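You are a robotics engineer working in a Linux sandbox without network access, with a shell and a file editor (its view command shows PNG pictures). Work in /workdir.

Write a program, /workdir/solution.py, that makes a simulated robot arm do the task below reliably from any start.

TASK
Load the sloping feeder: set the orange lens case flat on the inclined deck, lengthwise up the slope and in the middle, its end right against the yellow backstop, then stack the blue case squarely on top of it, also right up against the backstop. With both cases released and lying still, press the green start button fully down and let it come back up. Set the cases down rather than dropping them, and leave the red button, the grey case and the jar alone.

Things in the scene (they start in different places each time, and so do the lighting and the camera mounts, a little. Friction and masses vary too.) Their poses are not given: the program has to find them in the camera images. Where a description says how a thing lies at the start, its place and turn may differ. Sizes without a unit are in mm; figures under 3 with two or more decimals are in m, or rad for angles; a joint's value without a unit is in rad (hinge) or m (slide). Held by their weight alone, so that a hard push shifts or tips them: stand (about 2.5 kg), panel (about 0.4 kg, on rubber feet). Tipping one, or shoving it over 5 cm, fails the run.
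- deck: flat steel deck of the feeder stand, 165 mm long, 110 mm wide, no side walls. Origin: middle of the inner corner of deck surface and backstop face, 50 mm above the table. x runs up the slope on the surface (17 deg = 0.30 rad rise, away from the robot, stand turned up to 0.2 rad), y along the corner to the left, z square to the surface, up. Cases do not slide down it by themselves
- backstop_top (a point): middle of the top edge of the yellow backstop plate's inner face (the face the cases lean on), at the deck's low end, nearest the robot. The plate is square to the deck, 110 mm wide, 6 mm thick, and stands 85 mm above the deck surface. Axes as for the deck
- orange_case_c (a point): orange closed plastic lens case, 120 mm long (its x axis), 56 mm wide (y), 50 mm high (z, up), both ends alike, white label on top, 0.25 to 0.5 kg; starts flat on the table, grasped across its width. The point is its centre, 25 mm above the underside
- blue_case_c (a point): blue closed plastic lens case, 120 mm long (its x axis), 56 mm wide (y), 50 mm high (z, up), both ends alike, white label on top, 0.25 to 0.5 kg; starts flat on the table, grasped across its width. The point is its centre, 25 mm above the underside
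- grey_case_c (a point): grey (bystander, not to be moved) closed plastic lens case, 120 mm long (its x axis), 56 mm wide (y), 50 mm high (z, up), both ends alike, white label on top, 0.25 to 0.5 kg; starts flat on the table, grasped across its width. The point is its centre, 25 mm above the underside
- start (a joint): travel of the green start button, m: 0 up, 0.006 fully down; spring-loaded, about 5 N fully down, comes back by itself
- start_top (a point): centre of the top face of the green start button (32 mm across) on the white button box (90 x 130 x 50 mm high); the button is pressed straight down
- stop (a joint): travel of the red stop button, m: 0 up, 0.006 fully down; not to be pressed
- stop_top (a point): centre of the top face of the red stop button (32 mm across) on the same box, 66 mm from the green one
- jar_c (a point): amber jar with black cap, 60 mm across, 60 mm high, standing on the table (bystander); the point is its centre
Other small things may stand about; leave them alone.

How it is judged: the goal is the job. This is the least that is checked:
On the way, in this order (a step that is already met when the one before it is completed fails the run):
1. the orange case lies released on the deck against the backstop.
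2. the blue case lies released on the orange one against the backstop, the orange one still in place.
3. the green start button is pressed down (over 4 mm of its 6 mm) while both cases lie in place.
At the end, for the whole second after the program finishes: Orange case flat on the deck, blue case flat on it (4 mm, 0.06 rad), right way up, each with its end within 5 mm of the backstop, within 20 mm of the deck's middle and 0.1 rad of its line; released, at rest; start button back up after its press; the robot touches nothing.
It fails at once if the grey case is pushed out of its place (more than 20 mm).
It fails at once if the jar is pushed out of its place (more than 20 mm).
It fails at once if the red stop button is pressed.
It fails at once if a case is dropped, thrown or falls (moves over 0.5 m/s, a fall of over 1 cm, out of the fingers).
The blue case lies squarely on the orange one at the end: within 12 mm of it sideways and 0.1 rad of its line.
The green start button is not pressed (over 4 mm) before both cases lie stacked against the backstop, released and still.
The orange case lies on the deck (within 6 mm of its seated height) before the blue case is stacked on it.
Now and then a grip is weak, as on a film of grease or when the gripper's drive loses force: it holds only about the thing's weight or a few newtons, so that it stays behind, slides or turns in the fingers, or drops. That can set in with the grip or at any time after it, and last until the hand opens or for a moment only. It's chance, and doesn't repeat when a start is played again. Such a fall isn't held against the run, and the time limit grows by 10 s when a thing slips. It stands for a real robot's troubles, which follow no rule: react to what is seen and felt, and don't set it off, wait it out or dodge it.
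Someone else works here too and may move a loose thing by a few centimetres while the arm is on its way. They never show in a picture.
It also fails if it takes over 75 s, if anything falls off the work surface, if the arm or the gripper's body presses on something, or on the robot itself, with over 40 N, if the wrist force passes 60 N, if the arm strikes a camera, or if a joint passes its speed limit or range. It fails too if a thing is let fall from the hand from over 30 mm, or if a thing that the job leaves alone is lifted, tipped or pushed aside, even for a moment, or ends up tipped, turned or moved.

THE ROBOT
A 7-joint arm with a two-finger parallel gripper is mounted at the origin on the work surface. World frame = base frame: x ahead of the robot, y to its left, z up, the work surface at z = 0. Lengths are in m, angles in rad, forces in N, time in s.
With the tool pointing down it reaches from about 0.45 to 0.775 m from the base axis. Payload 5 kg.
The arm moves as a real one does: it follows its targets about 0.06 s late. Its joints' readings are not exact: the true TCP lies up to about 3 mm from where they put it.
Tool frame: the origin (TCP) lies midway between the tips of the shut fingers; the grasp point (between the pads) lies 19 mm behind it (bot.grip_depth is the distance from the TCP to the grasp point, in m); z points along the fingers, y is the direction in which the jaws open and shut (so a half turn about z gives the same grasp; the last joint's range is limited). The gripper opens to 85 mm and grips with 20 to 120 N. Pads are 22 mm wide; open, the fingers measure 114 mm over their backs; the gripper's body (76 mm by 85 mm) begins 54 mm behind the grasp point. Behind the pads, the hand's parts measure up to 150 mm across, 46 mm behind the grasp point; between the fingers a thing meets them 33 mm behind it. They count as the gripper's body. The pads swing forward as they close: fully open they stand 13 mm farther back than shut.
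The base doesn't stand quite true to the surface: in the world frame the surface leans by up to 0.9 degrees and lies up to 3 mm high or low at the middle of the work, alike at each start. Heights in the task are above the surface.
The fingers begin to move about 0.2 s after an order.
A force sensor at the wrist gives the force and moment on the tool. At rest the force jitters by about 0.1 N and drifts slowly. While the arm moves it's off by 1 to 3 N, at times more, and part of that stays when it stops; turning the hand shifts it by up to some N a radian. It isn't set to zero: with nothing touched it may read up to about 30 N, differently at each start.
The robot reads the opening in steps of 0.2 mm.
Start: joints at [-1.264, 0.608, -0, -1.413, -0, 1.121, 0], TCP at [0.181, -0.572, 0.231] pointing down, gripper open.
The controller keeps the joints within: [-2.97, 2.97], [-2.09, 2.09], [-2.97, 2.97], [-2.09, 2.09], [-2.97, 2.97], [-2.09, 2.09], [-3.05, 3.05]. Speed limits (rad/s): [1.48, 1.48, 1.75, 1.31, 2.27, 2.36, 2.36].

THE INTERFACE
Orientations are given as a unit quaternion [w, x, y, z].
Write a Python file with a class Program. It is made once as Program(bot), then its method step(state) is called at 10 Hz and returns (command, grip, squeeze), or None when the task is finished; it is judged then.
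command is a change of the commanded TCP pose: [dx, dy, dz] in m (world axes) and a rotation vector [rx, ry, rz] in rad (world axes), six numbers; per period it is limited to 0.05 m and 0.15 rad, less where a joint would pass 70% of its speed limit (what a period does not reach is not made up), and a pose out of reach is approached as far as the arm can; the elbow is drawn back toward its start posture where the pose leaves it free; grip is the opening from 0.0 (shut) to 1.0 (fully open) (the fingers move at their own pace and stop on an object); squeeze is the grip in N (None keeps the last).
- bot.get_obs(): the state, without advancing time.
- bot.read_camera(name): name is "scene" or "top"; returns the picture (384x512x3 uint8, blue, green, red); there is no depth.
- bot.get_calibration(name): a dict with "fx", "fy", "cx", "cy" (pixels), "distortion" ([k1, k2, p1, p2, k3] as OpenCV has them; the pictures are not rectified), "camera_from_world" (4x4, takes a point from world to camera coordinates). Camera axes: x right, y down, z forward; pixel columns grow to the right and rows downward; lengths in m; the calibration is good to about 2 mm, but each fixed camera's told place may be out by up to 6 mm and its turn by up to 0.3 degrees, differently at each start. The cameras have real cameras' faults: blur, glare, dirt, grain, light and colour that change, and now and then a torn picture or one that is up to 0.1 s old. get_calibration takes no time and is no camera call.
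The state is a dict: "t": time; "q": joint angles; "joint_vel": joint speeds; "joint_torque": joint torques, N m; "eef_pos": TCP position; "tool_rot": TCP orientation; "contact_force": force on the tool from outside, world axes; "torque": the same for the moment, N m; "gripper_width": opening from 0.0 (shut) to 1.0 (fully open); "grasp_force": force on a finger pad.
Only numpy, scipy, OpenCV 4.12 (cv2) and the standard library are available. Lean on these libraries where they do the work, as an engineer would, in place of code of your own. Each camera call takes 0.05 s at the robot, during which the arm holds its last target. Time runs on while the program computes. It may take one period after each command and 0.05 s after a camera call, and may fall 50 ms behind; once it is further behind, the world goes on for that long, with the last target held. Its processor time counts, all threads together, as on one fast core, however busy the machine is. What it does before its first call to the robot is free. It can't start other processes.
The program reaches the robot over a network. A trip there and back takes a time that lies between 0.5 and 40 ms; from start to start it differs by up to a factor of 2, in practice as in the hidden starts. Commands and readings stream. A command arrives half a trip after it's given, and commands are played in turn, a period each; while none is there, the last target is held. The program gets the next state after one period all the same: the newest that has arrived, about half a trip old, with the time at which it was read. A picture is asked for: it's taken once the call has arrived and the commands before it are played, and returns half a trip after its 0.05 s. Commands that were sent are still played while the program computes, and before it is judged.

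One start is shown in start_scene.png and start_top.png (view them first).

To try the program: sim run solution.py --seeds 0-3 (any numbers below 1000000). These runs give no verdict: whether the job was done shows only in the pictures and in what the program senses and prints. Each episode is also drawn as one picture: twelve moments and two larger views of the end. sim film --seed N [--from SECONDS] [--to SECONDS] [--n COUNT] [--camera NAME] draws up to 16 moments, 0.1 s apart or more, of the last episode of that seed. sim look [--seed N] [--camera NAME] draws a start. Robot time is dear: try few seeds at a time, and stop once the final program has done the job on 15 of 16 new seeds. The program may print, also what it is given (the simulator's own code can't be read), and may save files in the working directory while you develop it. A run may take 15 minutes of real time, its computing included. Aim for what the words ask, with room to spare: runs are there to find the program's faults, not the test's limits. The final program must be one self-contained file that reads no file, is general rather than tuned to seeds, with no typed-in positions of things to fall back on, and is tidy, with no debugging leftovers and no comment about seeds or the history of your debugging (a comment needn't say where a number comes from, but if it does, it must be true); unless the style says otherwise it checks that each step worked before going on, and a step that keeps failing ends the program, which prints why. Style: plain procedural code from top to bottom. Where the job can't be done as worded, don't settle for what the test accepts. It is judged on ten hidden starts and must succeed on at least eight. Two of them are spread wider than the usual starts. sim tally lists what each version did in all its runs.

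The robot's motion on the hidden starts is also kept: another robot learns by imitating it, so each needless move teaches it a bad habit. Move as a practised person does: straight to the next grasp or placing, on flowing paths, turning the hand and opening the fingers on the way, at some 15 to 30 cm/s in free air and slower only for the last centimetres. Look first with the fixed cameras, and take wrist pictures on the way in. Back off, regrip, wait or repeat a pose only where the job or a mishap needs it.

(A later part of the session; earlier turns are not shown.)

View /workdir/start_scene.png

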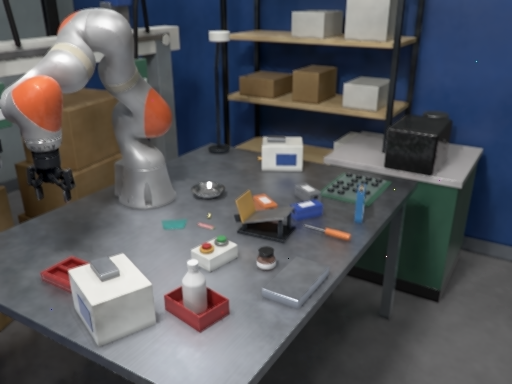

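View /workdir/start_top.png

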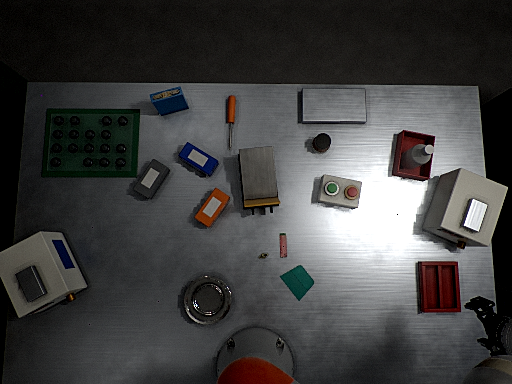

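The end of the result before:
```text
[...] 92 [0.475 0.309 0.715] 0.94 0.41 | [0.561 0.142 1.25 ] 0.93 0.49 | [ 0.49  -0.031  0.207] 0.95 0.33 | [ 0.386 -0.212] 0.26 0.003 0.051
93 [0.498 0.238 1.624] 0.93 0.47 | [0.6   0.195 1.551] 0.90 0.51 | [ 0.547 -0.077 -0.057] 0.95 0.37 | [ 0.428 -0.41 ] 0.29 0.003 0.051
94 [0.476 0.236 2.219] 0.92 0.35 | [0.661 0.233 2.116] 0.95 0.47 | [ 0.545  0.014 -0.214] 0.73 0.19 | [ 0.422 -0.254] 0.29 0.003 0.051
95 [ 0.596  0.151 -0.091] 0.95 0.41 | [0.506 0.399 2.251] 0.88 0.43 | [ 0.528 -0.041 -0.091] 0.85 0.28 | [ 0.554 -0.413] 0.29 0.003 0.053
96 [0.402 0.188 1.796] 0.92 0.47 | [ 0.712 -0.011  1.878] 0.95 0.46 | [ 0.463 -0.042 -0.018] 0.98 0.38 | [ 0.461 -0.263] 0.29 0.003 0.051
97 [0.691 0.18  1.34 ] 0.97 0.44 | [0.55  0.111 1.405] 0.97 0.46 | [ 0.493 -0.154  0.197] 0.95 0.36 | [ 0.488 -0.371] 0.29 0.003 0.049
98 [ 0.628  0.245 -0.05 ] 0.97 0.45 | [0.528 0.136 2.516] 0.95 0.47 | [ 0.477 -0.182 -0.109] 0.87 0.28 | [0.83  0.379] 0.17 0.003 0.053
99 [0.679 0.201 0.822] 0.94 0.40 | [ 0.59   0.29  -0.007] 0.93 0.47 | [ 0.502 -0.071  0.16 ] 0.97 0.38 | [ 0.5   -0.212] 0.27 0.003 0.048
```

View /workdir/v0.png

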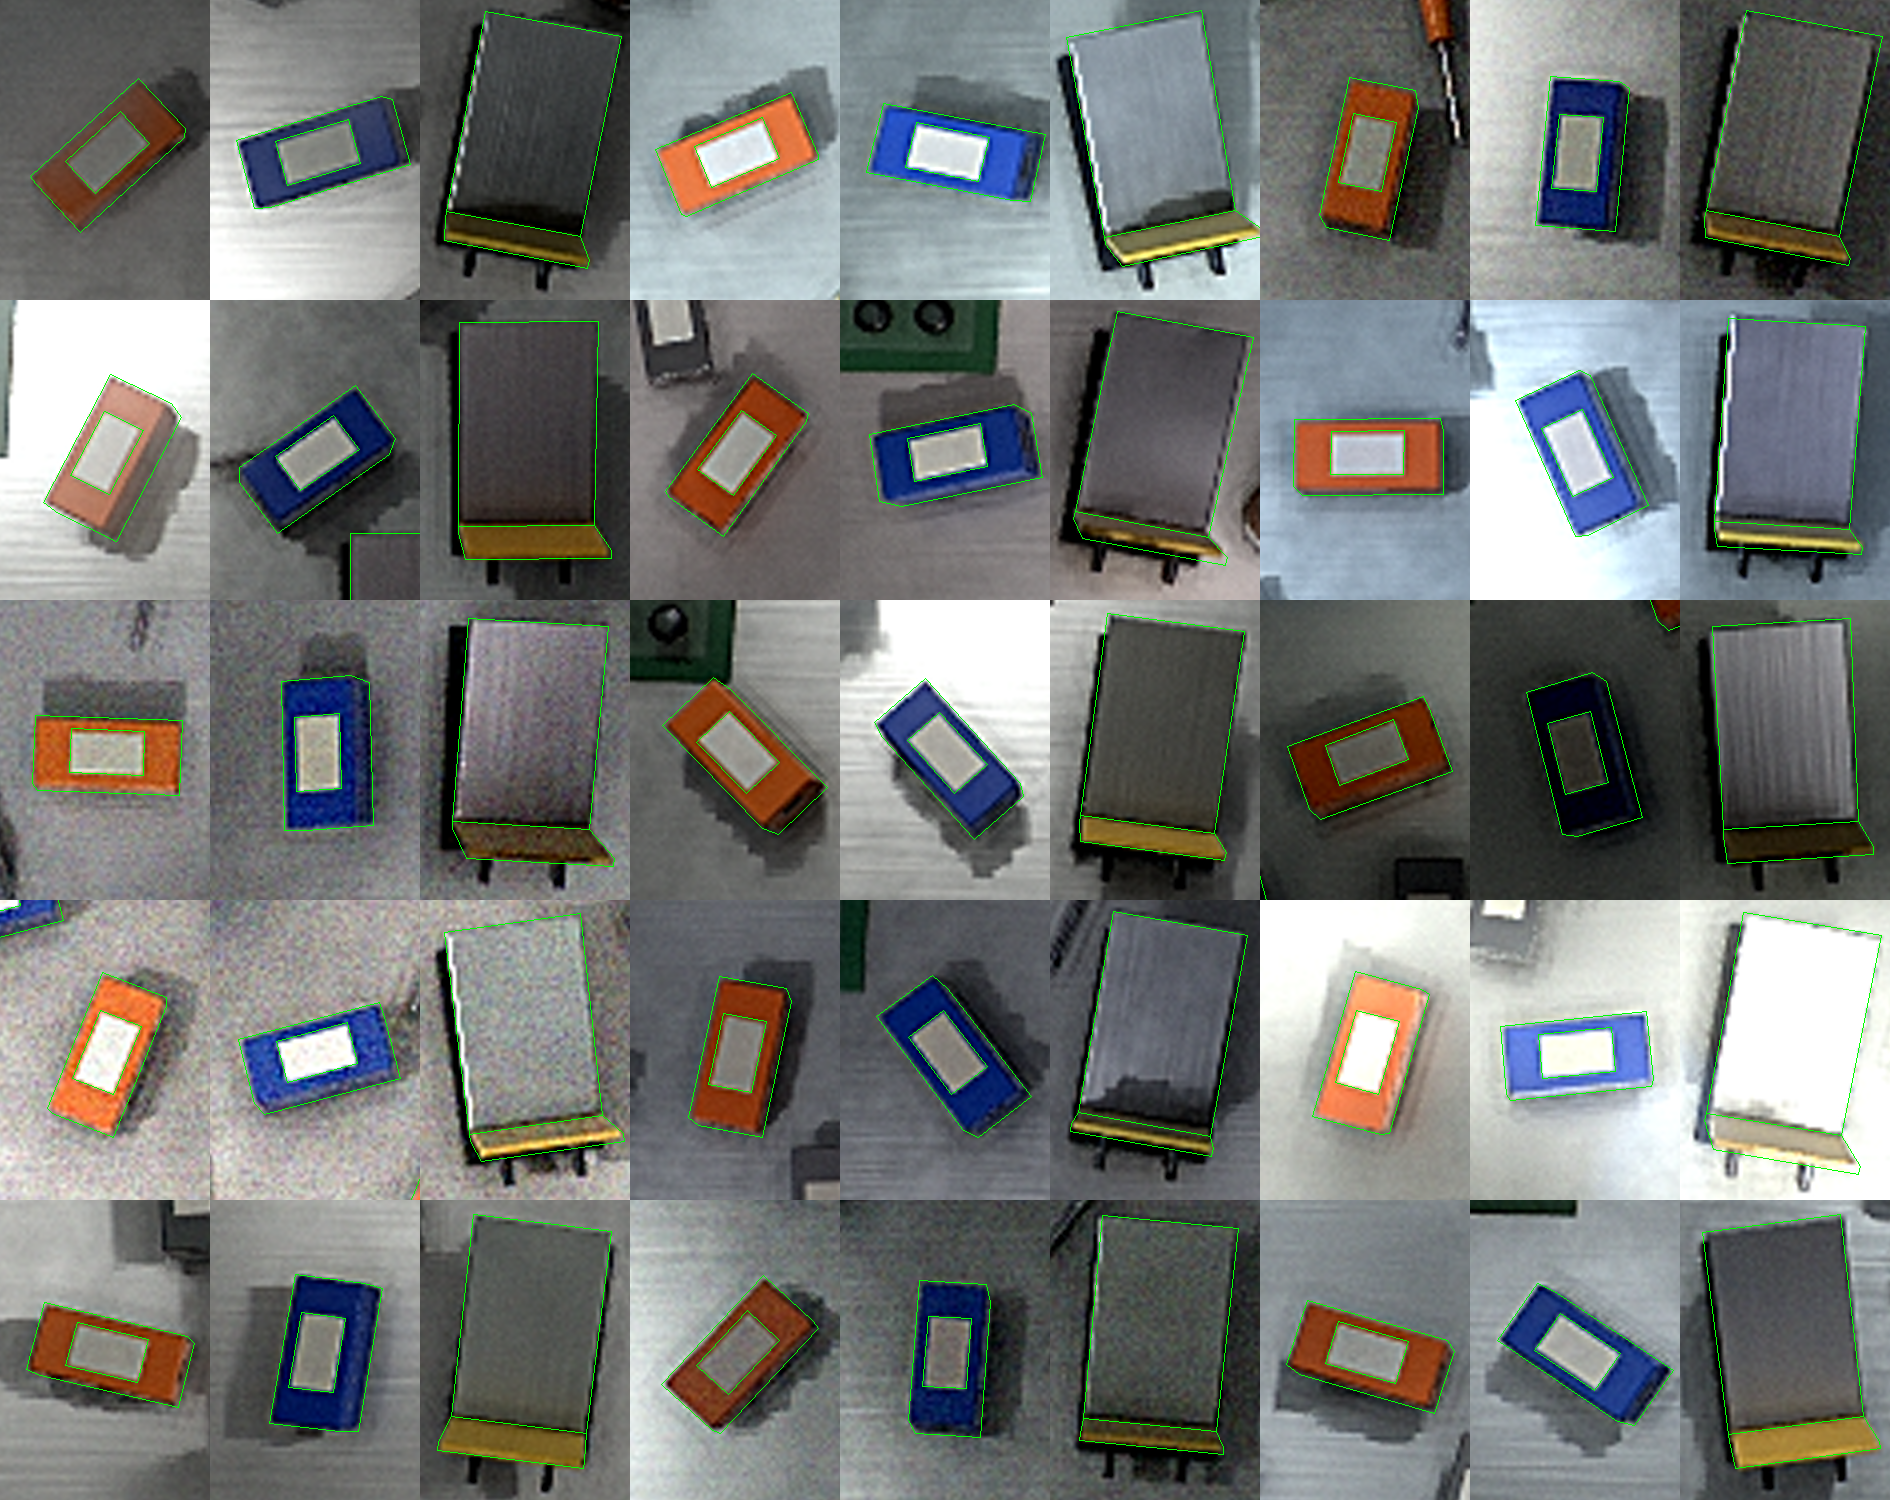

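```bash
cd /workdir; cat vis.py > probe.py; cat >> probe.py <<'E'
import pickle
LOG=[];PICS=[]
def down(yaw): return Rotation.from_euler("ZYX",[yaw,0,np.pi])
class Program:
    def __init__(s,bot): s.bot=bot; s.g=None
    def step(s,st):
        s.st=st
        if s.g is None:
            s.p=st['eef_pos'].copy(); s.R=Rotation.from_quat(st['tool_rot'],scalar_first=True); s.grip=1.0; s.g=s.job()
        LOG.append((st,s.p.copy(),s.tag if hasattr(s,'tag') else ''))
        r=next(s.g,None)
        if r is None: pickle.dump((LOG,PICS),open('/workdir/data/probe.pkl','wb'))
        return r
    def cmd(s,p,R):
        c=np.r_[p-s.p,(R*s.R.inv()).as_rotvec()]; s.p=np.array(p);s.R=R
        return c,s.grip,40
    def go(s,p,R=None,v=.25):
        p0,R0=s.p.copy(),s.R; R=R or R0; rv=(R*R0.inv()).as_rotvec()
        n=int(max(np.linalg.norm(p-p0)/v*1.5,np.linalg.norm(rv)/1.1*1.5,.4)*10)+1
        for i in range(1,n+1):
            a=i/n;a=a*a*(3-2*a)
            yield s.cmd(p0+a*(p-p0),Rotation.from_rotvec(rv*a)*R0)
    def wait(s,n):
        for _ in range(n): yield s.cmd(s.p,s.R)
    def snap(s,tag):
        PICS.append((tag,s.bot.get_obs(),{c:(s.bot.read_camera(c),s.bot.get_calibration(c)) for c in('top','scene')}))
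    def touch(s,tag,thr=3,v=.008):
        yield from s.wait(3); f0=s.st['contact_force'][2]; s.tag=tag
        while s.st['contact_force'][2]-f0<thr and s.p[2]>-.015: yield s.cmd(s.p-[0,0,v*.1],s.R)
        yield from s.wait(3)
        print(tag,s.st['eef_pos'].round(4),s.p.round(4),s.st['contact_force'][2]-f0); s.tag=''
    def job(s):
        s.snap('start'); v=make_view(*PICS[0][2]['top'])
        o=find_case(v,'orange')[0];b=find_case(v,'blue')[0];k=find_deck(v)[0];g=find_button(v)[0];print(o,b,k,g)
        s.grip=0
        yield from s.go(np.array([.38,-.36,.22]),down(-.5))
        for xy in ([.38,-.36],[.68,-.33]):
            yield from s.go(np.r_[xy,.15]); yield from s.go(np.r_[xy,.012]); yield from s.touch('table'); yield from s.go(np.r_[xy,.15])
        yield from s.go(np.r_[g[:2],.15],down(0)); yield from s.go(np.r_[g[:2],.08]); s.snap('btn'); yield from s.touch('button',9); yield from s.go(np.r_[g[:2],.2])
        for xy in ([.70,.17],[.50,.46]):
            yield from s.go(np.r_[xy,.19]); yield from s.go(np.r_[xy,.014]); yield from s.touch('table'); yield from s.go(np.r_[xy,.15])
        s.grip=1
        for c in (b,o):
            yaw=(c[2]+np.pi/2)%np.pi-np.pi/2
            yield from s.go(np.r_[c[:2],.15],down(yaw)); s.snap('over15')
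            yield from s.go(np.r_[c[:2],.075]); s.snap('over7')
            yield from s.go(np.r_[c[:2],.12])
E
sim run probe.py --seeds 0
```

```text
seed 0: ran (39.16 s, 0.06 s of it while the program computed)
  peaks (forces smoothed over 0.04 s; joint_speed as a share of its limit): {'wrist_N': 57.31, 'joint_speed': 0.61}
  printed:
    [0.55427712 0.05519279 2.3112501 ] [0.39172436 0.26904013 1.8629186 ] [ 0.48952898 -0.1123118  -0.19484687] [ 0.554 -0.38   0.   ]
    table [ 0.38   -0.3601  0.0009] [ 0.38 -0.36  0.  ] 54.72024388175275
    table [ 0.68  -0.33   0.002] [ 0.68   -0.33    0.0016] 10.926806869289468
    button [ 0.5541 -0.3801  0.0678] [ 0.554  -0.38    0.0672] 17.6751359107423
    table [ 7.0e-01  1.7e-01 -4.0e-04] [ 0.7     0.17   -0.0012] 22.59121920892774
    table [ 0.5     0.4601 -0.0028] [ 0.5     0.46   -0.0036] 24.744652058365972
seed 0 drawn, picture: /workdir/pics/film_3_0.png
1 run
```

```bash
cd /workdir; cat > a1.py <<'E'
import pickle,numpy as np,cv2
from vis import *
np.set_printoptions(precision=2,suppress=True,linewidth=200)
L,P=pickle.load(open('data/probe.pkl','rb'))
idx=[i for i in range(len(L)-1) if L[i][2] and not L[i+1][2]]
for e in idx:
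    print(L[e][2])
    for st,p,tag in L[e-(16 if L[e][2]=='button' else 8):e+4]: print('%.3f'%st['t'],'cmd %.2f z %.2f'%(p[2]*1e3,st['eef_pos'][2]*1e3),st['contact_force'],st['torque'],'%.3f'%st['gripper_width'],'%.1f'%st['grasp_force'])
for st,p,tag in L[:32]: print('%.3f'%st['t'],(p*1e3),st['eef_pos']*1e3,st['contact_force'],st['torque'],'%.3f'%st['gripper_width'])
rows=[]
for tag,st,d in P[1:]:
    r=[]
    for c in('top','scene'):
        v=make_view(*d[c]);u=project(v,np.array([[*st['eef_pos'][:2],.05]]))[0].astype(int)
        r.append(cv2.resize(d[c][0][u[1]-60:u[1]+60,u[0]-60:u[0]+60],None,fx=3,fy=3,interpolation=cv2.INTER_CUBIC))
    rows.append(np.vstack(r))
cv2.imwrite('v0.png',np.hstack(rows))
E
python3 a1.py
```

View /workdir/v0.png

```text
table
4.683 cmd 4.00 z 4.50 [  3.42   8.52 -14.57] [ 0.2  -0.02  0.03] 0.000 0.0
4.783 cmd 3.20 z 3.70 [  3.61   8.73 -15.07] [ 0.21 -0.02  0.04] 0.000 0.0
4.883 cmd 2.40 z 2.89 [  3.75   8.74 -14.85] [ 0.18 -0.03  0.03] 0.000 0.0
4.983 cmd 1.60 z 2.09 [  3.88   8.89 -15.13] [ 0.2  -0.03  0.03] 0.000 0.0
5.083 cmd 0.80 z 1.29 [  3.65   8.86 -13.65] [ 0.2  -0.03  0.04] 0.000 0.8
5.183 cmd 0.00 z 1.00 [-4.38 16.14 30.29] [1.78 1.68 0.02] 0.000 22.7
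5.283 cmd 0.00 z 0.95 [-6.92 18.58 41.45] [2.32 2.25 0.03] 0.000 28.2
5.383 cmd 0.00 z 0.96 [-6.69 18.44 40.04] [2.26 2.22 0.02] 0.000 27.4
5.483 cmd 0.00 z 0.94 [-6.81 18.39 39.83] [2.26 2.23 0.03] 0.000 27.4
5.583 cmd 4.20 z 1.93 [  3.62   8.64 -15.62] [ 0.19 -0.02  0.03] 0.000 0.0
5.683 cmd 15.60 z 8.36 [  4.23   9.08 -15.46] [ 0.2  -0.03  0.03] 0.000 0.0
5.783 cmd 32.40 z 21.74 [  4.23   7.76 -15.14] [ 0.2  -0.02  0.03] 0.000 0.0
table
10.383 cmd 5.60 z 6.09 [  3.77   8.72 -14.72] [ 0.2  -0.02  0.03] 0.000 0.0
10.483 cmd 4.80 z 5.29 [  4.17   9.   -14.75] [ 0.21 -0.02  0.04] 0.000 0.0
10.583 cmd 4.00 z 4.48 [  3.89   8.89 -14.66] [ 0.21 -0.03  0.03] 0.000 0.0
10.683 cmd 3.20 z 3.69 [  4.26   8.84 -14.46] [ 0.2  -0.04  0.04] 0.000 0.0
10.783 cmd 2.40 z 2.91 [  3.58   8.62 -14.49] [ 0.21 -0.04  0.05] 0.000 0.0
10.883 cmd 1.60 z 2.10 [  3.3    9.21 -10.66] [ 0.24 -0.01  0.05] 0.000 2.3
10.983 cmd 1.60 z 2.02 [-0.27 11.12 -3.32] [0.64 0.85 0.04] 0.000 5.6
11.083 cmd 1.60 z 2.02 [-0.23 10.91 -4.13] [0.63 0.82 0.03] 0.000 5.3
11.183 cmd 1.60 z 2.01 [-0.2  11.04 -4.15] [0.63 0.81 0.02] 0.000 5.3
11.283 cmd 6.69 z 3.46 [  3.3    8.88 -15.9 ] [ 0.2  -0.02  0.03] 0.000 0.0
11.383 cmd 20.33 z 11.40 [  3.46   8.66 -16.32] [ 0.22 -0.02  0.04] 0.000 0.0
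11.483 cmd 40.07 z 27.38 [  3.77   8.87 -17.16] [ 0.2  -0.03  0.02] 0.000 0.0
button
14.217 cmd 77.60 z 78.09 [  3.57   8.39 -14.8 ] [ 0.15 -0.08 -0.01] 0.000 0.0
14.317 cmd 76.80 z 77.30 [  3.31   8.61 -14.65] [ 0.17 -0.09  0.01] 0.000 0.0
14.417 cmd 76.00 z 76.50 [  3.68   8.51 -14.68] [ 0.14 -0.08 -0.01] 0.000 0.0
14.517 cmd 75.20 z 75.69 [  3.47   8.49 -14.63] [ 0.15 -0.08 -0.01] 0.000 0.0
14.617 cmd 74.40 z 74.90 [  3.49   8.14 -14.84] [ 0.15 -0.09 -0.02] 0.000 0.0
14.717 cmd 73.60 z 74.10 [  3.34   8.4  -13.48] [ 0.16 -0.05 -0.01] 0.000 0.7
14.817 cmd 72.80 z 73.35 [  3.08   8.7  -13.01] [ 0.2  -0.01 -0.  ] 0.000 0.9
14.917 cmd 72.00 z 72.57 [  3.26   8.35 -12.82] [ 0.2   0.01 -0.01] 0.000 1.1
15.017 cmd 71.20 z 71.79 [  2.73   8.61 -12.37] [0.22 0.04 0.  ] 0.000 1.4
15.117 cmd 70.40 z 71.00 [  2.72   8.81 -11.53] [0.24 0.06 0.  ] 0.000 1.6
15.217 cmd 69.60 z 70.22 [  2.66   8.74 -11.08] [ 0.23  0.08 -0.  ] 0.000 1.8
15.317 cmd 68.80 z 69.44 [  2.59   8.62 -10.66] [ 0.25  0.1  -0.01] 0.000 2.0
15.417 cmd 68.00 z 68.66 [  2.08   8.66 -10.18] [ 0.27  0.12 -0.02] 0.000 2.3
15.517 cmd 67.20 z 67.94 [ 0.72  9.64 -2.09] [ 0.48  0.43 -0.  ] 0.000 6.4
15.617 cmd 67.20 z 67.80 [-0.63 10.92  3.46] [ 0.74  0.82 -0.02] 0.000 9.1
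15.717 cmd 67.20 z 67.82 [-0.55 11.02  2.57] [ 0.75  0.81 -0.02] 0.000 8.8
15.817 cmd 67.20 z 67.83 [-0.68 10.89  2.62] [ 0.72  0.8  -0.02] 0.000 8.7
15.917 cmd 72.91 z 69.54 [  3.52   8.81 -12.41] [ 0.16 -0.02 -0.02] 0.000 2.0
16.017 cmd 87.95 z 78.31 [  2.94   8.23 -16.46] [ 0.16 -0.06 -0.01] 0.000 0.0
16.117 cmd 109.22 z 95.65 [  4.22   8.49 -15.4 ] [ 0.15 -0.09 -0.02] 0.000 0.0
table
22.917 cmd 2.80 z 3.30 [  3.6    8.82 -14.52] [ 0.17 -0.08 -0.02] 0.000 0.0
23.017 cmd 2.00 z 2.49 [  3.4    8.59 -14.39] [ 0.16 -0.08 -0.01] 0.000 0.0
23.117 cmd 1.20 z 1.69 [  3.57   8.36 -14.62] [ 0.14 -0.08 -0.02] 0.000 0.0
23.217 cmd 0.40 z 0.89 [  3.33   8.7  -14.71] [ 0.15 -0.09 -0.01] 0.000 0.0
23.317 cmd -0.40 z 0.08 [  3.51   8.75 -14.78] [ 0.17 -0.07 -0.  ] 0.000 0.0
23.417 cmd -1.20 z -0.36 [-2.92  7.3   3.57] [-0.18  1.22 -0.02] 0.000 9.4
23.517 cmd -1.20 z -0.40 [-5.81  6.76  8.77] [-0.33  1.87 -0.02] 0.000 11.8
23.617 cmd -1.20 z -0.40 [-5.65  6.61  7.97] [-0.31  1.82 -0.01] 0.000 11.4
23.717 cmd -1.20 z -0.41 [-5.59  6.73  8.01] [-0.31  1.83 -0.03] 0.000 11.4
23.817 cmd 3.03 z 0.57 [  3.8    8.47 -15.93] [ 0.16 -0.08 -0.01] 0.000 0.0
23.917 cmd 14.52 z 7.04 [  3.79   8.02 -16.57] [ 0.16 -0.07 -0.01] 0.000 0.0
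24.017 cmd 31.46 z 20.59 [  3.27   9.19 -16.32] [ 0.16 -0.09 -0.01] 0.000 0.0
table
30.017 cmd 0.40 z 0.91 [  3.54   8.76 -14.9 ] [ 0.17 -0.09 -0.  ] 0.000 0.0
30.117 cmd -0.40 z 0.10 [  3.58   8.5  -14.55] [ 0.16 -0.08 -0.01] 0.000 0.0
30.217 cmd -1.20 z -0.71 [  3.64   8.48 -14.56] [ 0.17 -0.08 -0.01] 0.000 0.0
30.317 cmd -2.00 z -1.51 [  3.67   8.59 -14.62] [ 0.17 -0.1  -0.01] 0.000 0.0
30.417 cmd -2.80 z -2.30 [  4.05   8.5  -14.81] [ 0.16 -0.1  -0.01] 0.000 0.0
30.517 cmd -3.60 z -2.81 [-0.59  4.46  4.45] [-0.71  0.87 -0.02] 0.000 9.7
30.617 cmd -3.60 z -2.86 [-3.03  2.62 10.94] [-1.19  1.36 -0.02] 0.000 12.7
30.717 cmd -3.60 z -2.84 [-2.95  2.79  9.87] [-1.16  1.33 -0.02] 0.000 12.3
30.817 cmd -3.60 z -2.84 [-2.87  2.55  9.79] [-1.17  1.34 -0.  ] 0.000 12.3
30.917 cmd 0.70 z -1.82 [  3.57   8.1  -15.7 ] [ 0.15 -0.09 -0.  ] 0.000 0.0
31.017 cmd 12.37 z 4.81 [  3.27   8.68 -16.09] [ 0.15 -0.09 -0.01] 0.000 0.0
31.117 cmd 29.58 z 18.56 [  3.58   7.97 -16.  ] [ 0.15 -0.09 -0.  ] 0.000 0.0
0.000 [ 181.21 -571.98  231.33] [ 181.21 -571.98  231.33] [  4.72   8.86 -14.82] [ 0.3  -0.02  0.08] 1.000
0.283 [ 182.98 -570.09  231.22] [ 181.83 -571.29  231.27] [  4.52   7.76 -14.86] [0.28 0.01 0.08] 1.000
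0.383 [ 188.02 -564.71  230.94] [ 184.73 -568.11  231.07] [  3.41   8.51 -14.24] [0.27 0.02 0.08] 1.000
0.483 [ 195.93 -556.28  230.49] [ 190.87 -561.63  230.74] [  4.47   8.37 -14.98] [ 0.28 -0.01  0.08] 0.884
0.583 [ 206.29 -545.23  229.9 ] [ 199.73 -552.22  230.24] [  2.52   8.77 -15.82] [0.27 0.02 0.1 ] 0.721
0.683 [ 218.7  -532.    229.19] [ 210.89 -540.37  229.62] [  2.6    9.13 -14.81] [0.28 0.02 0.08] 0.544
0.783 [ 232.75 -517.02  228.39] [ 223.97 -526.47  228.88] [  2.88   8.9  -14.58] [0.28 0.   0.08] 0.361
0.883 [ 248.02 -500.74  227.52] [ 238.49 -511.01  228.06] [  3.25   7.92 -15.51] [ 0.26 -0.    0.07] 0.174
0.983 [ 264.11 -483.58  226.6 ] [ 254.12 -494.39  227.18] [  3.52   8.08 -15.97] [ 0.26 -0.02  0.06] 0.007
1.083 [ 280.6  -465.99  225.66] [ 270.38 -477.06  226.25] [  3.88   9.82 -14.54] [0.24 0.   0.07] 0.000
1.183 [ 297.1  -448.4   224.72] [ 286.9  -459.45  225.32] [  4.54   8.48 -14.94] [ 0.25 -0.    0.07] 0.000
1.283 [ 313.19 -431.24  223.81] [ 303.24 -442.01  224.38] [  2.98   8.97 -14.62] [ 0.24 -0.    0.06] 0.000
1.383 [ 328.46 -414.96  222.94] [ 319.03 -425.17  223.49] [  4.8   10.41 -15.  ] [ 0.26 -0.02  0.05] 0.000
1.483 [ 342.5  -399.98  222.14] [ 333.84 -409.35  222.64] [  4.35   9.23 -14.59] [ 0.23 -0.02  0.05] 0.000
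1.583 [ 354.91 -386.75  221.43] [ 347.27 -395.02  221.9 ] [  4.26   9.75 -14.57] [ 0.23 -0.04  0.04] 0.000
1.683 [ 365.27 -375.7   220.84] [ 358.9  -382.55  221.2 ] [  3.69   8.99 -15.19] [ 0.22 -0.03  0.05] 0.000
1.783 [ 373.18 -367.27  220.39] [ 368.34 -372.46  220.67] [  2.82   9.52 -15.13] [ 0.22 -0.04  0.04] 0.000
1.883 [ 378.23 -361.89  220.1 ] [ 375.18 -365.15  220.28] [  4.51   9.09 -15.37] [ 0.23 -0.04  0.03] 0.000
1.983 [ 380. -360.  220.] [ 378.98 -361.05  220.06] [  4.48   9.26 -15.14] [ 0.23 -0.06  0.04] 0.000
2.083 [ 380.   -360.    212.72] [ 380.21 -360.04  217.38] [  3.83   8.82 -14.11] [ 0.2  -0.04  0.04] 0.000
2.183 [ 380.   -360.    195.36] [ 380.25 -360.21  206.38] [  3.27   8.96 -13.84] [ 0.19 -0.04  0.04] 0.000
2.283 [ 380.   -360.    174.64] [ 380.17 -360.17  187.72] [  4.61   9.89 -14.13] [ 0.22 -0.04  0.03] 0.000
2.383 [ 380.   -360.    157.28] [ 380.   -360.01  168.1 ] [  3.26   8.53 -15.95] [ 0.21 -0.02  0.05] 0.000
2.483 [ 380. -360.  150.] [ 379.87 -359.85  154.45] [  3.63   8.58 -16.28] [ 0.2  -0.04  0.03] 0.000
2.583 [ 380.   -360.    145.27] [ 379.91 -359.9   148.08] [  4.08   8.93 -14.99] [ 0.21 -0.05  0.03] 0.000
2.683 [ 380.   -360.    132.58] [ 380.16 -360.13  140.55] [  3.77   8.71 -14.37] [ 0.2  -0.03  0.04] 0.000
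2.783 [ 380.   -360.    114.22] [ 380.18 -360.17  125.83] [  5.04   8.93 -15.5 ] [ 0.19 -0.03  0.04] 0.000
2.883 [ 380.   -360.     92.45] [ 380.18 -360.18  106.17] [  4.22   7.91 -14.22] [ 0.21 -0.05  0.03] 0.000
2.983 [ 380.   -360.     69.55] [ 380.14 -360.14   83.93] [  3.82   8.02 -14.42] [ 0.21 -0.03  0.04] 0.000
3.083 [ 380.   -360.     47.78] [ 380.06 -360.05   61.38] [  4.54   9.99 -14.38] [ 0.21 -0.02  0.05] 0.000
3.183 [ 380.   -360.     29.42] [ 379.98 -359.97   40.83] [  3.68   8.32 -15.72] [ 0.19 -0.04  0.04] 0.000
3.283 [ 380.   -360.     16.73] [ 379.89 -359.87   24.52] [  4.01   8.77 -15.62] [ 0.23 -0.02  0.03] 0.000
```

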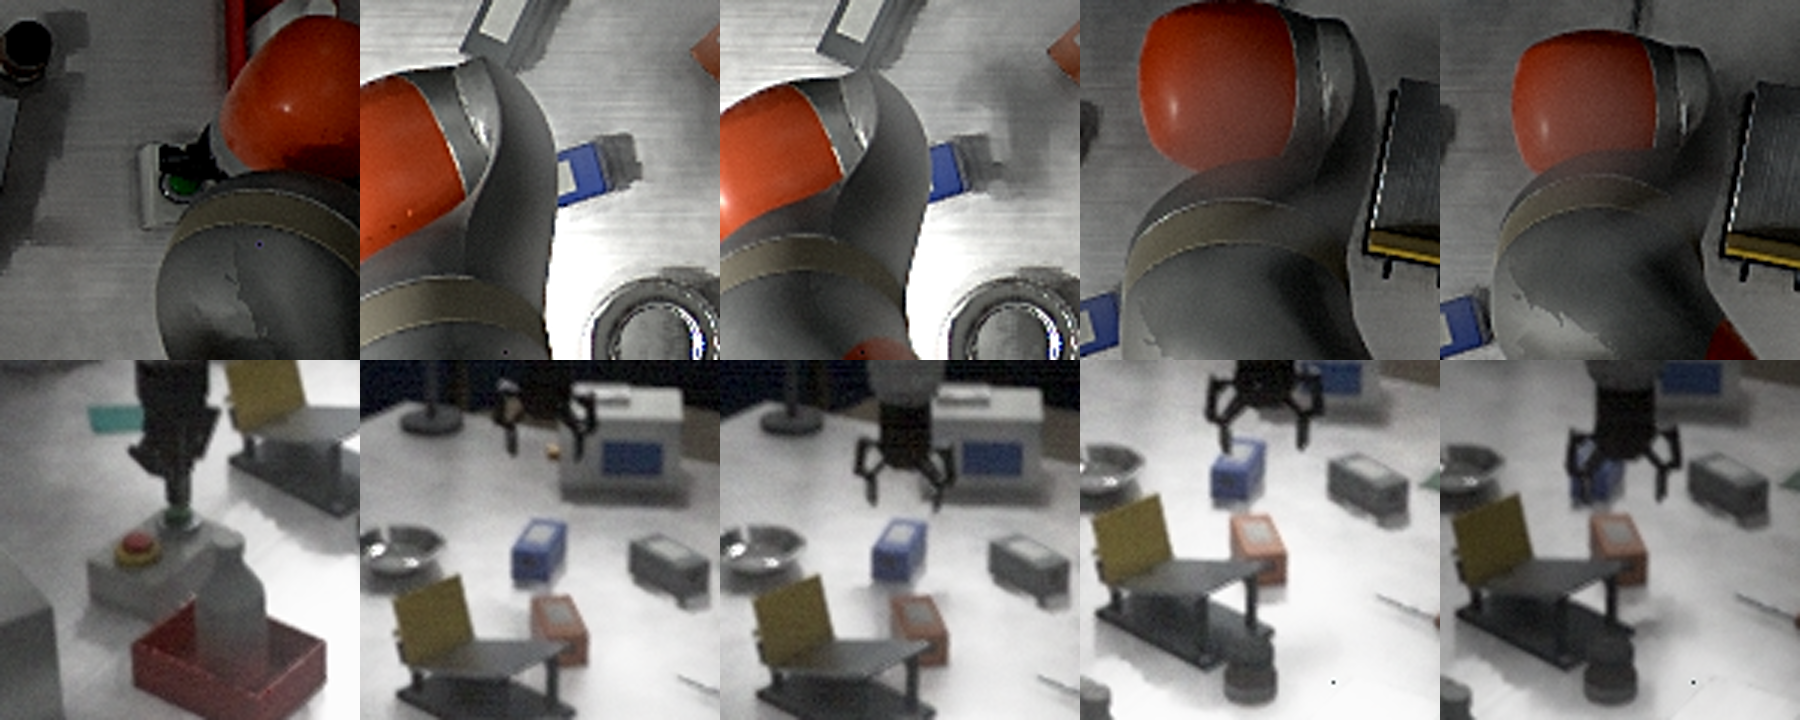

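```bash
cd /workdir; cat > t2.py <<'E'
from vis import *
import pickle
d=pickle.load(open('data/cap00.pkl','rb'))
ims=[];g2=[]
def disc(r0,r1,r2): return lambda a,b: balanced(np.hypot(a,b)<r0,(np.hypot(a,b)>r1)&(np.hypot(a,b)<r2))
for i in range(100):
    im=cv2.imread('looks/top_%d.png'%i); v=make_view(im,d['cal_top'])
    if i in (53,98,60,23,19,30):
        ims.append(np.vstack([cv2.resize(im[140:240,300:410],None,fx=2.8,fy=2.8),cv2.resize(cv2.imread('looks/scene_%d.png'%i)[200:300,150:260],None,fx=2.8,fy=2.8)]))
    o=find_case(v,'orange')[0];b=find_case(v,'blue')[0]
    G=rectify(v,v['grey'],.05); n=22
    a,bb=np.mgrid[-n:n+1,-n:n+1]*CELL; best=(-1,)
    for yaw in np.arange(16)*np.pi/16:
        c,s=np.cos(yaw),np.sin(yaw);A,B=c*a+s*bb,c*bb-s*a
        lab=rect(A,B,*LABEL);top=rect(A,B,.112,.052)
        t=balanced(lab,top&~lab).astype('f4')
        r=cv2.filter2D(G,-1,t); m=(top/top.sum()).astype('f4')
        var=cv2.filter2D(G*G,-1,m)-cv2.filter2D(G,-1,m)**2
        r=r*.48/np.sqrt(np.maximum(var,0)+.002)
        r[(np.hypot(GX-o[0],GY-o[1])<.05)|(np.hypot(GX-b[0],GY-b[1])<.05)]=0
        k=np.unravel_index(r.argmax(),r.shape);best=max(best,(r[k],GX[k],GY[k],yaw))
    print(i,np.round(best,2),end='; ')
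    u=project(v,np.array([[best[1],best[2],.05]]))[0].astype(int)
    g2.append(cv2.resize(cv2.getRectSubPix(im,(50,50),tuple(map(float,u))),(92,92)))
cv2.imwrite('v0.png',np.vstack([np.hstack(ims)[:,:1840],np.vstack([np.hstack(g2[i*20:i*20+20]) for i in range(5)])]))
E
python3 t2.py
```

View /workdir/v0.png

```text
0 [0.87 0.58 0.32 2.75]; 1 [0.93 0.66 0.12 0.  ]; 2 [0.91 0.44 0.12 2.95]; 3 [0.88 0.48 0.09 0.2 ]; 4 [0.93 0.64 0.09 0.2 ]; 5 [0.85 0.52 0.37 0.39]; 6 [0.9  0.47 0.17 0.39]; 7 [0.92 0.44 0.16 0.2 ]; 8 [0.91 0.51 0.14 0.  ]; 9 [0.93 0.5  0.3  0.  ]; 10 [0.95 0.46 0.07 0.  ]; 11 [0.89 0.67 0.08 2.95]; 12 [0.94 0.66 0.15 0.  ]; 13 [0.7  0.53 0.32 2.95]; 14 [0.93 0.47 0.12 2.95]; 15 [0.93 0.57 0.29 0.  ]; 16 [0.91 0.67 0.11 0.39]; 17 [0.95 0.63 0.05 2.55]; 18 [0.87 0.7  0.11 2.55]; 19 [0.92 0.68 0.16 0.2 ]; 20 [0.85 0.44 0.11 0.  ]; 21 [0.92 0.41 0.13 2.95]; 22 [0.88 0.52 0.3  0.39]; 23 [0.92 0.65 0.13 0.  ]; 24 [0.78 0.59 0.29 0.39]; 25 [0.96 0.43 0.07 0.  ]; 26 [0.9  0.66 0.12 2.75]; 27 [0.95 0.68 0.14 0.  ]; 28 [0.93 0.43 0.11 2.95]; 29 [0.86 0.63 0.09 2.95]; 30 [0.94 0.54 0.31 0.2 ]; 31 [0.89 0.43 0.11 2.95]; 32 [0.72 0.49 0.19 0.  ]; 33 [0.92 0.52 0.12 0.2 ]; 34 [0.95 0.57 0.29 0.  ]; 35 [0.95 0.48 0.36 2.95]; 36 [0.87 0.67 0.14 0.  ]; 37 [0.73 0.48 0.24 2.95]; 38 [0.93 0.65 0.09 0.  ]; 39 [0.81 0.46 0.12 2.75]; 40 [0.86 0.55 0.28 2.75]; 41 [0.88 0.7  0.12 0.2 ]; 42 [0.91 0.58 0.33 2.75]; 43 [0.92 0.54 0.28 2.95]; 44 [0.9  0.44 0.18 2.75]; 45 [0.92 0.66 0.1  0.  ]; 46 [0.94 0.55 0.31 0.2 ]; 47 [0.78 0.67 0.08 2.75]; 48 [0.87 0.52 0.26 0.  ]; 49 [0.91 0.49 0.34 0.  ]; 50 [0.93 0.54 0.33 2.95]; 51 [0.91 0.44 0.11 0.  ]; 52 [0.92 0.62 0.19 2.95]; 53 [0.92 0.52 0.36 0.2 ]; 54 [0.94 0.69 0.17 0.  ]; 55 [0.91 0.42 0.16 0.2 ]; 56 [0.91 0.45 0.09 0.59]; 57 [0.96 0.54 0.33 0.  ]; 58 [0.95 0.49 0.11 0.  ]; 59 [0.9  0.51 0.36 0.  ]; 60 [0.91 0.77 0.15 0.  ]; 61 [0.92 0.57 0.34 2.75]; 62 [0.96 0.53 0.33 0.  ]; 63 [0.88 0.49 0.3  0.2 ]; 64 [0.93 0.63 0.09 0.2 ]; 65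 [0.9  0.45 0.12 0.39]; 66 [0.93 0.42 0.08 2.75]; 67 [0.91 0.42 0.15 0.39]; 68 [0.93 0.58 0.3  2.75]; 69 [0.96 0.67 0.12 0.  ]; 70 [0.91 0.47 0.15 2.95]; 71 [0.91 0.43 0.12 2.95]; 72 [0.92 0.45 0.07 2.95]; 73 [0.9  0.46 0.1  2.95]; 74 [0.87 0.62 0.14 2.95]; 75 [0.94 0.48 0.12 0.  ]; 76 [0.94 0.55 0.27 2.55]; 77 [0.91 0.68 0.1  0.39]; 78 [ 0.67  0.71 -0.53  0.  ]; 79 [0.93 0.48 0.3  0.  ]; 80 [0.91 0.7  0.05 2.75]; 81 [0.93 0.53 0.27 0.  ]; 82 [0.94 0.62 0.3  0.  ]; 83 [0.91 0.44 0.11 2.95]; 84 [0.92 0.71 0.2  0.2 ]; 85 [0.93 0.51 0.35 0.  ]; 86 [0.91 0.64 0.09 2.95]; 87 [0.93 0.68 0.09 0.2 ]; 88 [0.93 0.45 0.08 2.75]; 89 [0.93 0.44 0.13 0.  ]; 90 [0.97 0.49 0.09 0.  ]; 91 [0.89 0.6  0.3  2.95]; 92 [0.9  0.71 0.13 0.2 ]; 93 [0.9  0.49 0.07 0.2 ]; 94 [0.87 0.57 0.35 2.95]; 95 [0.93 0.43 0.17 0.  ]; 96 [0.83 0.54 0.27 0.2 ]; 97 [0.92 0.51 0.34 0.59]; 98 [ 0.9   0.56 -0.    0.2 ]; 99 [0.88 0.44 0.11 2.75];
```

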